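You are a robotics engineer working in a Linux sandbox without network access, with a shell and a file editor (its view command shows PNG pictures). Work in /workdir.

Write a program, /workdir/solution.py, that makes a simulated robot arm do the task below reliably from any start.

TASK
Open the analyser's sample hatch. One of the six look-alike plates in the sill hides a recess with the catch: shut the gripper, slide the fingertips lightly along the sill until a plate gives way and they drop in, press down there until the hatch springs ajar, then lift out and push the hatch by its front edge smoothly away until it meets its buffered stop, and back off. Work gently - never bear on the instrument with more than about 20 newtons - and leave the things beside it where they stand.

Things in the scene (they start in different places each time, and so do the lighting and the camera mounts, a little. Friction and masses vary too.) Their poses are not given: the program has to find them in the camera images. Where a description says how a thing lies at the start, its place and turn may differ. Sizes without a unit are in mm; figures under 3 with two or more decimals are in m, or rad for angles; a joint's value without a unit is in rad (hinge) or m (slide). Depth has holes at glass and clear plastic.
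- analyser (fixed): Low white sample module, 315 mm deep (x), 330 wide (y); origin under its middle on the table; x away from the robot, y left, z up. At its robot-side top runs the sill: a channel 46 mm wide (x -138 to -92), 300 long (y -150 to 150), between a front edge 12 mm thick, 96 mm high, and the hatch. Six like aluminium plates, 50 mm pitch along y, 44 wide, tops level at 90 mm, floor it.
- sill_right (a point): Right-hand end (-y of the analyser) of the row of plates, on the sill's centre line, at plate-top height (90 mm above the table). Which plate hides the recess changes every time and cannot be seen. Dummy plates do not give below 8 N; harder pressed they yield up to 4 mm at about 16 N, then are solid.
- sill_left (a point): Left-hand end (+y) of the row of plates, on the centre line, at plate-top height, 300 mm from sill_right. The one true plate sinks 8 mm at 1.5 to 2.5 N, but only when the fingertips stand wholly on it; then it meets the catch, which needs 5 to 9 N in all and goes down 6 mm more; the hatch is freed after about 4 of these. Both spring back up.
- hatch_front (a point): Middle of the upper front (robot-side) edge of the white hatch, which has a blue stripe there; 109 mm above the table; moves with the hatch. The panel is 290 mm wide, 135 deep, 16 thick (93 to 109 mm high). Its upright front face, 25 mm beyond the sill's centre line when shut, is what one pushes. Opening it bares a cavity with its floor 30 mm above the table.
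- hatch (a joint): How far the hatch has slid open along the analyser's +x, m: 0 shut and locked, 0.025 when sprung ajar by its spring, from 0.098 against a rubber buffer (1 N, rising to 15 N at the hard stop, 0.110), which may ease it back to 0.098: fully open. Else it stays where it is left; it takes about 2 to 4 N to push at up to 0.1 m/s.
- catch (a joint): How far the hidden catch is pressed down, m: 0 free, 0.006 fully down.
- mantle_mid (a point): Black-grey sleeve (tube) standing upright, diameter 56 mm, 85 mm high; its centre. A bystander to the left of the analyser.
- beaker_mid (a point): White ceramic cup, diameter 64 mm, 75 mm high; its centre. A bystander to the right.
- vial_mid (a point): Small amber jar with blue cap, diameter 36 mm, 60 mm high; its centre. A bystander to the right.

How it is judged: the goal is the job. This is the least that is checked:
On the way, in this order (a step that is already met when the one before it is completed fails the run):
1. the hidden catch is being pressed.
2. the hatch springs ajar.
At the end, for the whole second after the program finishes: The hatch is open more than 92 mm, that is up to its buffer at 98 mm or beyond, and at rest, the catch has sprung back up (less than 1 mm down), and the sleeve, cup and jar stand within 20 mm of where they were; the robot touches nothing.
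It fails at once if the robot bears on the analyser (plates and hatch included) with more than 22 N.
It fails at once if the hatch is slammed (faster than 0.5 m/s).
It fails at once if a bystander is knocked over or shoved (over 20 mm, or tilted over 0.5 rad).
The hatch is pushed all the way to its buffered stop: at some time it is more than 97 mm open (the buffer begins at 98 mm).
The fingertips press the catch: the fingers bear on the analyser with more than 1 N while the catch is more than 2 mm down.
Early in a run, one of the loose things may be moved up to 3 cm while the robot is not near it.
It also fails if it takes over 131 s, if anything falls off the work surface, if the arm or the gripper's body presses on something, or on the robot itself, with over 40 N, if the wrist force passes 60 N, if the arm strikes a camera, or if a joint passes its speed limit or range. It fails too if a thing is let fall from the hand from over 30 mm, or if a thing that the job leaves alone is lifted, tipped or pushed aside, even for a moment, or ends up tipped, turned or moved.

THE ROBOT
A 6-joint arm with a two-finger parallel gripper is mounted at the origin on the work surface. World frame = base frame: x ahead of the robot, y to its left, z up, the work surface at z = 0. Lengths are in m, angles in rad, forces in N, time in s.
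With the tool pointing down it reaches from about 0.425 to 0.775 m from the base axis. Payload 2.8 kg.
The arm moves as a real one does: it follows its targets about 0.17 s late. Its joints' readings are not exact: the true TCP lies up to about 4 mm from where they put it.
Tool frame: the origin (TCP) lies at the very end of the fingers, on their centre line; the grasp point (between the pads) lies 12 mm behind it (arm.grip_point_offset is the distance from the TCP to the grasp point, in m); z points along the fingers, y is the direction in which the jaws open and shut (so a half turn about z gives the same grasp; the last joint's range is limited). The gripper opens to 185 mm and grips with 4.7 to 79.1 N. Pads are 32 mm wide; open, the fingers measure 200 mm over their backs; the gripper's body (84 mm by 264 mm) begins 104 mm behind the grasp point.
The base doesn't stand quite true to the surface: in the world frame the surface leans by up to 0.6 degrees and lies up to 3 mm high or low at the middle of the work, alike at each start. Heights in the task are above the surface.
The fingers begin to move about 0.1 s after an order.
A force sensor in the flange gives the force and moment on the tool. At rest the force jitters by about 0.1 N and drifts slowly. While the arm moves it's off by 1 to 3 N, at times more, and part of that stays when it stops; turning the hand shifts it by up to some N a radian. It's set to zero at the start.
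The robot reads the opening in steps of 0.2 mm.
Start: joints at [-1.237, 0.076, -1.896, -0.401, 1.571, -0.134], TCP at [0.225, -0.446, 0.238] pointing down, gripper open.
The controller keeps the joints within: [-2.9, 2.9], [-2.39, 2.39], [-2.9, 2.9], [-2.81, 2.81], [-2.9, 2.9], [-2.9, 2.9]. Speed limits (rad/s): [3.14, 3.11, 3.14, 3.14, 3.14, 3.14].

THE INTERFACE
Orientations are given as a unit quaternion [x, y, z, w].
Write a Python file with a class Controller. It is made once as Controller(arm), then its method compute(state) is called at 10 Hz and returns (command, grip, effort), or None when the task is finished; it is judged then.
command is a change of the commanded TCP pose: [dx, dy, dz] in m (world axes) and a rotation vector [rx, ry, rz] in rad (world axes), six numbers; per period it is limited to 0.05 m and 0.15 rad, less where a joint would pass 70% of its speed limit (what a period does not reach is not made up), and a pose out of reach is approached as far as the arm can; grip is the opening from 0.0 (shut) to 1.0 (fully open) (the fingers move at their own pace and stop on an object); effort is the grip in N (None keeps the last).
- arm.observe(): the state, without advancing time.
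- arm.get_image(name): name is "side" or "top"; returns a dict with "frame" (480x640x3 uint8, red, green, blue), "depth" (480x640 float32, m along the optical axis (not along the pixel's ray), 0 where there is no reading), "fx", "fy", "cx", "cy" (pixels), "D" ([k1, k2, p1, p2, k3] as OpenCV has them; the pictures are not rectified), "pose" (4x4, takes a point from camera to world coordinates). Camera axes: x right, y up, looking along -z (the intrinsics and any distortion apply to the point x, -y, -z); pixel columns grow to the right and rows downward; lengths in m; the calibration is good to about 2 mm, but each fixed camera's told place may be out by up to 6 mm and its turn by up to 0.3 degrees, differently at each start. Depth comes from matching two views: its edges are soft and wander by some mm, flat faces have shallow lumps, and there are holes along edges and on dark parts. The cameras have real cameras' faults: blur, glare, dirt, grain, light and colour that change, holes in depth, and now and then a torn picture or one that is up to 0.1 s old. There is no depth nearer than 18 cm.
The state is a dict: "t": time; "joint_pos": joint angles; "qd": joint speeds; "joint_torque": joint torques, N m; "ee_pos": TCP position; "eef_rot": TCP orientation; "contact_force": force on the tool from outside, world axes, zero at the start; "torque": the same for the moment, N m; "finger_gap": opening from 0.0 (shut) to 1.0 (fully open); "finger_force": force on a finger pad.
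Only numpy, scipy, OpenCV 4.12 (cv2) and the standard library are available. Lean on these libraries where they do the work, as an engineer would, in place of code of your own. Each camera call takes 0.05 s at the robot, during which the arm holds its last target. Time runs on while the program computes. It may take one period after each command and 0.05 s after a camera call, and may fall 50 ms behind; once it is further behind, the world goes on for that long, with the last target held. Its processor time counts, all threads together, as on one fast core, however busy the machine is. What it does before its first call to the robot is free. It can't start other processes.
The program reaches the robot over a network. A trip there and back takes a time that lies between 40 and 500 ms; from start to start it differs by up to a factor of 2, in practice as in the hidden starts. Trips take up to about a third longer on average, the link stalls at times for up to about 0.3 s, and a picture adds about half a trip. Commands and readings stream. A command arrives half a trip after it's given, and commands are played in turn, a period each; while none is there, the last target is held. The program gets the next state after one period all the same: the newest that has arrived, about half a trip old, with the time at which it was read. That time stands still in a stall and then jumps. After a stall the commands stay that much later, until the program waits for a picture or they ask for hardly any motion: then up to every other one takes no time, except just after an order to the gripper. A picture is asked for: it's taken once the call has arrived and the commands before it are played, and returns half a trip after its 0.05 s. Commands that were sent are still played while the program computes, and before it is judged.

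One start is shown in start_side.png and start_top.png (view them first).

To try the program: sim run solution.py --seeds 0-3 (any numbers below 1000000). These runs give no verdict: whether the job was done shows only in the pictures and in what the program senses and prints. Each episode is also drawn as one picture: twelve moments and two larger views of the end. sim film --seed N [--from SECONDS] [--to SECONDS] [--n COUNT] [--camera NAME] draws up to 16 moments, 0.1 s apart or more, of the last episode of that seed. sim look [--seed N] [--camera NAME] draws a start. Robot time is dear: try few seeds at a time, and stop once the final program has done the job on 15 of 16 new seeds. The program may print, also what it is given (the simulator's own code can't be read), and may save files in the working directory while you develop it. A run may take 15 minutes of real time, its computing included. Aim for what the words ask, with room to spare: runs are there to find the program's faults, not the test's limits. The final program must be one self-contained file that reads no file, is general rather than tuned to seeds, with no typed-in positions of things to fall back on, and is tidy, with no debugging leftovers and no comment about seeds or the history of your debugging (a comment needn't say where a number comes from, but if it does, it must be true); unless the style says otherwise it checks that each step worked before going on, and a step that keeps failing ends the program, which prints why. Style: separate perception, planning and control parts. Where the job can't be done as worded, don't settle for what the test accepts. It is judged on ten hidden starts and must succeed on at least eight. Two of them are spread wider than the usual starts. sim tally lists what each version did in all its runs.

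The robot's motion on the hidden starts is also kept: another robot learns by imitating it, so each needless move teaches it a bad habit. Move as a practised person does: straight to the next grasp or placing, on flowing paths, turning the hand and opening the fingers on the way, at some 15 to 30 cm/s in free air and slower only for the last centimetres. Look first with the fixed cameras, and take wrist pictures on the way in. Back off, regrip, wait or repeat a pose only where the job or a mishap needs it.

View /workdir/start_side.png

View /workdir/start_top.png

```bash
cd /workdir; ls -la; sim --help; sim run --help; sim film --help; sim look --help; nproc; python3 -V
```

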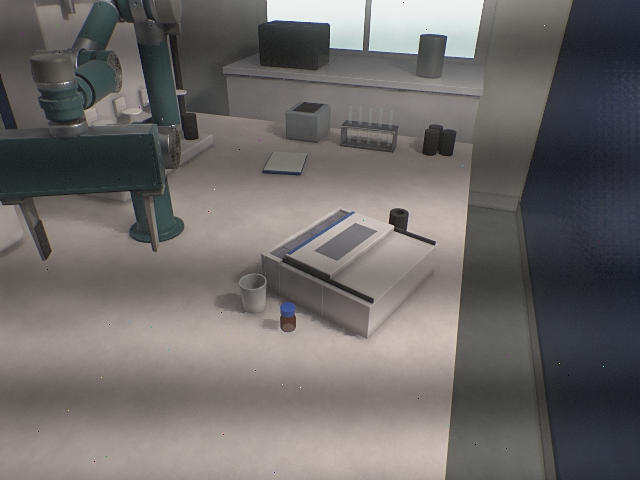

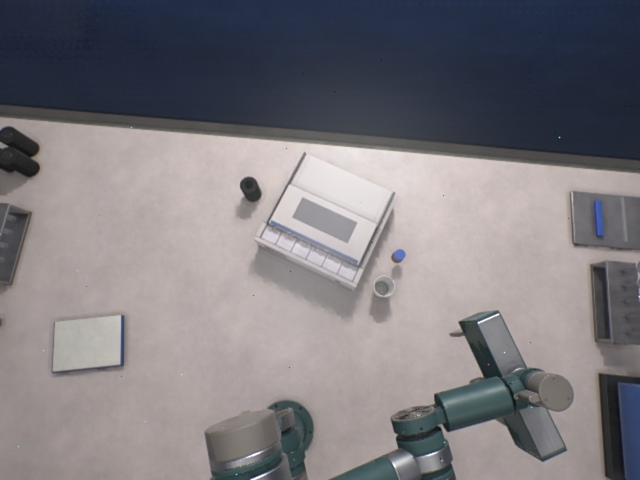

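```text
total 688
drwxr-xr-x  3 agent agent   4096 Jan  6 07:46 .
drwxr-xr-x 23 root  root    4096 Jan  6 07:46 ..
drwxr-xr-x  2 agent agent   4096 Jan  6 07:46 pics
-rw-r--r--  1 agent agent 393651 Jan  1  1970 start_side.png
-rw-r--r--  1 agent agent 292700 Jan  1  1970 start_top.png
usage: sim [-h] {run,look,film,tally} ...

positional arguments:
  {run,look,film,tally}

options:
  -h, --help            show this help message and exit
usage: sim run [-h] [--seeds SEEDS] [--film] program

positional arguments:
  program

options:
  -h, --help     show this help message and exit
  --seeds SEEDS
  --film
usage: sim film [-h] [--seed SEED] [--from START] [--to STOP] [--n N]
                [--camera CAMERA]

options:
  -h, --help       show this help message and exit
  --seed SEED
  --from START
  --to STOP
  --n N
  --camera CAMERA
usage: sim look [-h] [--seed SEED] [--camera CAMERA]

options:
  -h, --help       show this help message and exit
  --seed SEED
  --camera CAMERA
4
Python 3.13.15
```

```bash
cd /workdir; mkdir -p data; cat > cap.py <<'E'
import numpy as np, pickle, time, os
class Controller:
    def __init__(s, arm):
        s.arm=arm
        print([a for a in dir(arm) if not a.startswith('_')], arm.grip_point_offset)
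        s.n=0
    def compute(s, st):
        if s.n==0:
            print(st)
            d={'st':st}
            for k in ['top','side','top','side']:
                d.setdefault(k,[]).append(s.arm.get_image(k)); print(k, s.arm.observe()['t'])
            pickle.dump(d,open('data/cap_%d.pkl'%len(os.listdir('data')),'wb'))
        s.n+=1
        print(st['t'])
        if s.n>3: return None
        return np.zeros(6),1.0,None
E
sim run cap.py --seeds 0-3; ls data pics; python3 -c "import matplotlib; print(matplotlib.__version__)"
```

```text
seed 0: ran (3.62 s, 0.06 s of it while the program computed)
  peaks (forces smoothed over 0.04 s; joint_speed as a share of its limit): {'wrist_N': 0.15, 'joint_speed': 0.0}
  printed:
    ['IKError', 'get_image', 'grip_point_offset', 'observe'] 0.0115
    {'t': 0.0, 'joint_pos': array([-1.23701029,  0.07675316, -1.89644461, -0.40047347,  1.57079635,
           -0.13400761]), 'qd': array([ 0.00119897, -0.00076572, -0.00257626, -0.00183465, -0.00229072,
           -0.00015099]), 'joint_torque': array([ 1.95081485e-01, -2.06405667e+01,  2.37372320e+01, -5.40672950e+00,
            1.06154796e-02,  2.21727285e-03]), 'ee_pos': array([ 0.22531531, -0.44581764,  0.23771261]), 'eef_rot': array([ 8.51738435e-01, -5.23966324e-01, -7.46212194e-04, -6.10275817e-04]), 'contact_force': array([0., 0., 0.]), 'torque': array([-2.87080981e-05, -4.03932112e-04,  2.44342735e-04]), 'finger_force': 0.0, 'finger_gap': 0.9998266334380757}
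    top 0.35
    side 0.8167
    top 1.2583
    side 1.675
    0.0
    1.775
    1.9
    2.0167
seed 1: ran (3.96 s)
  peaks (forces smoothed over 0.04 s; joint_speed as a share of its limit): {'wrist_N': 0.15, 'joint_speed': 0.0}
  printed:
    ['IKError', 'get_image', 'grip_point_offset', 'observe'] 0.0115
    {'t': 0.0, 'joint_pos': array([-1.23700672,  0.07675642, -1.89644958, -0.40047702,  1.57079735,
           -0.13399818]), 'qd': array([-0.00053005,  0.00045312, -0.00220749, -0.00089811,  0.00252061,
            0.00203063]), 'joint_torque': array([ 1.96246308e-01, -2.06476104e+01,  2.37398905e+01, -5.40593180e+00,
            1.65511613e-02,  5.07077203e-03]), 'ee_pos': array([ 0.22531683, -0.44581578,  0.23770943]), 'eef_rot': array([ 8.51736897e-01, -5.23968821e-01, -7.47712809e-04, -6.12145426e-04]), 'contact_force': array([0., 0., 0.]), 'torque': array([0.0046818 , 0.00312102, 0.00176415]), 'finger_force': 0.0, 'finger_gap': 0.9998266334380757}
    top 0.3583
    side 0.9333
    top 1.4667
    side 2.0333
    0.0
    2.1167
    2.2167
    2.3083
seed 2: ran (3.82 s)
  peaks (forces smoothed over 0.04 s; joint_speed as a share of its limit): {'wrist_N': 0.15, 'joint_speed': 0.0}
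  printed:
    ['IKError', 'get_image', 'grip_point_offset', 'observe'] 0.0115
    {'t': 0.0, 'joint_pos': array([-1.23700193,  0.07675655, -1.89644729, -0.4004738 ,  1.57079348,
           -0.13399532]), 'qd': array([-0.00084185, -0.00110795,  0.00151759,  0.00010807,  0.0013091 ,
           -0.00198948]), 'joint_torque': array([ 1.95100781e-01, -2.06523452e+01,  2.37370221e+01, -5.40683659e+00,
            1.11028787e-02, -3.80057545e-03]), 'ee_pos': array([ 0.22531794, -0.44581504,  0.23770975]), 'eef_rot': array([ 8.51737405e-01, -5.23967994e-01, -7.49347476e-04, -6.10972164e-04]), 'contact_force': array([0., 0., 0.]), 'torque': array([-7.18709858e-05,  6.80163670e-04,  5.12906970e-04]), 'finger_force': 0.0, 'finger_gap': 0.9998266334380757}
    top 0.3667
    side 0.8667
    top 1.325
    side 1.85
    0.0
    1.975
    2.0833
    2.1583
seed 3: ran (3.47 s)
  peaks (forces smoothed over 0.04 s; joint_speed as a share of its limit): {'wrist_N': 0.15, 'joint_speed': 0.0}
  printed:
    ['IKError', 'get_image', 'grip_point_offset', 'observe'] 0.0115
    {'t': 0.0, 'joint_pos': array([-1.23700538,  0.0767559 , -1.89645085, -0.4004742 ,  1.57080215,
           -0.13400006]), 'qd': array([-0.00125361,  0.00126162,  0.00020124,  0.00060578, -0.00069985,
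           -0.00140232]), 'joint_torque': array([ 1.90605036e-01, -2.06603002e+01,  2.37358120e+01, -5.40081032e+00,
            1.36376197e-02, -7.01620794e-04]), 'ee_pos': array([ 0.22531828, -0.44581384,  0.23770849]), 'eef_rot': array([ 8.51737737e-01, -5.23967451e-01, -7.47571553e-04, -6.15129474e-04]), 'contact_force': array([0., 0., 0.]), 'torque': array([-0.00368572,  0.00057729,  0.00280972]), 'finger_force': 0.0, 'finger_gap': 0.9998266334380757}
    top 0.3
    side 0.7667
    top 1.175
    side 1.6083
    0.0
    1.7
    1.8083
    1.9
seed 0 drawn, picture: /workdir/pics/film_4_0.png
seed 1 drawn, picture: /workdir/pics/film_4_1.png
seed 2 drawn, picture: /workdir/pics/film_4_2.png
seed 3 drawn, picture: /workdir/pics/film_4_3.png
4 run
data:
cap_0.pkl
cap_1.pkl
cap_2.pkl
cap_3.pkl

pics:
film_4_0.png
film_4_1.png
film_4_2.png
film_4_3.png
Traceback (most recent call last):
  File "<string>", line 1, in <module>
    import matplotlib; print(matplotlib.__version__)
    ^^^^^^^^^^^^^^^^^
ModuleNotFoundError: No module named 'matplotlib'
```

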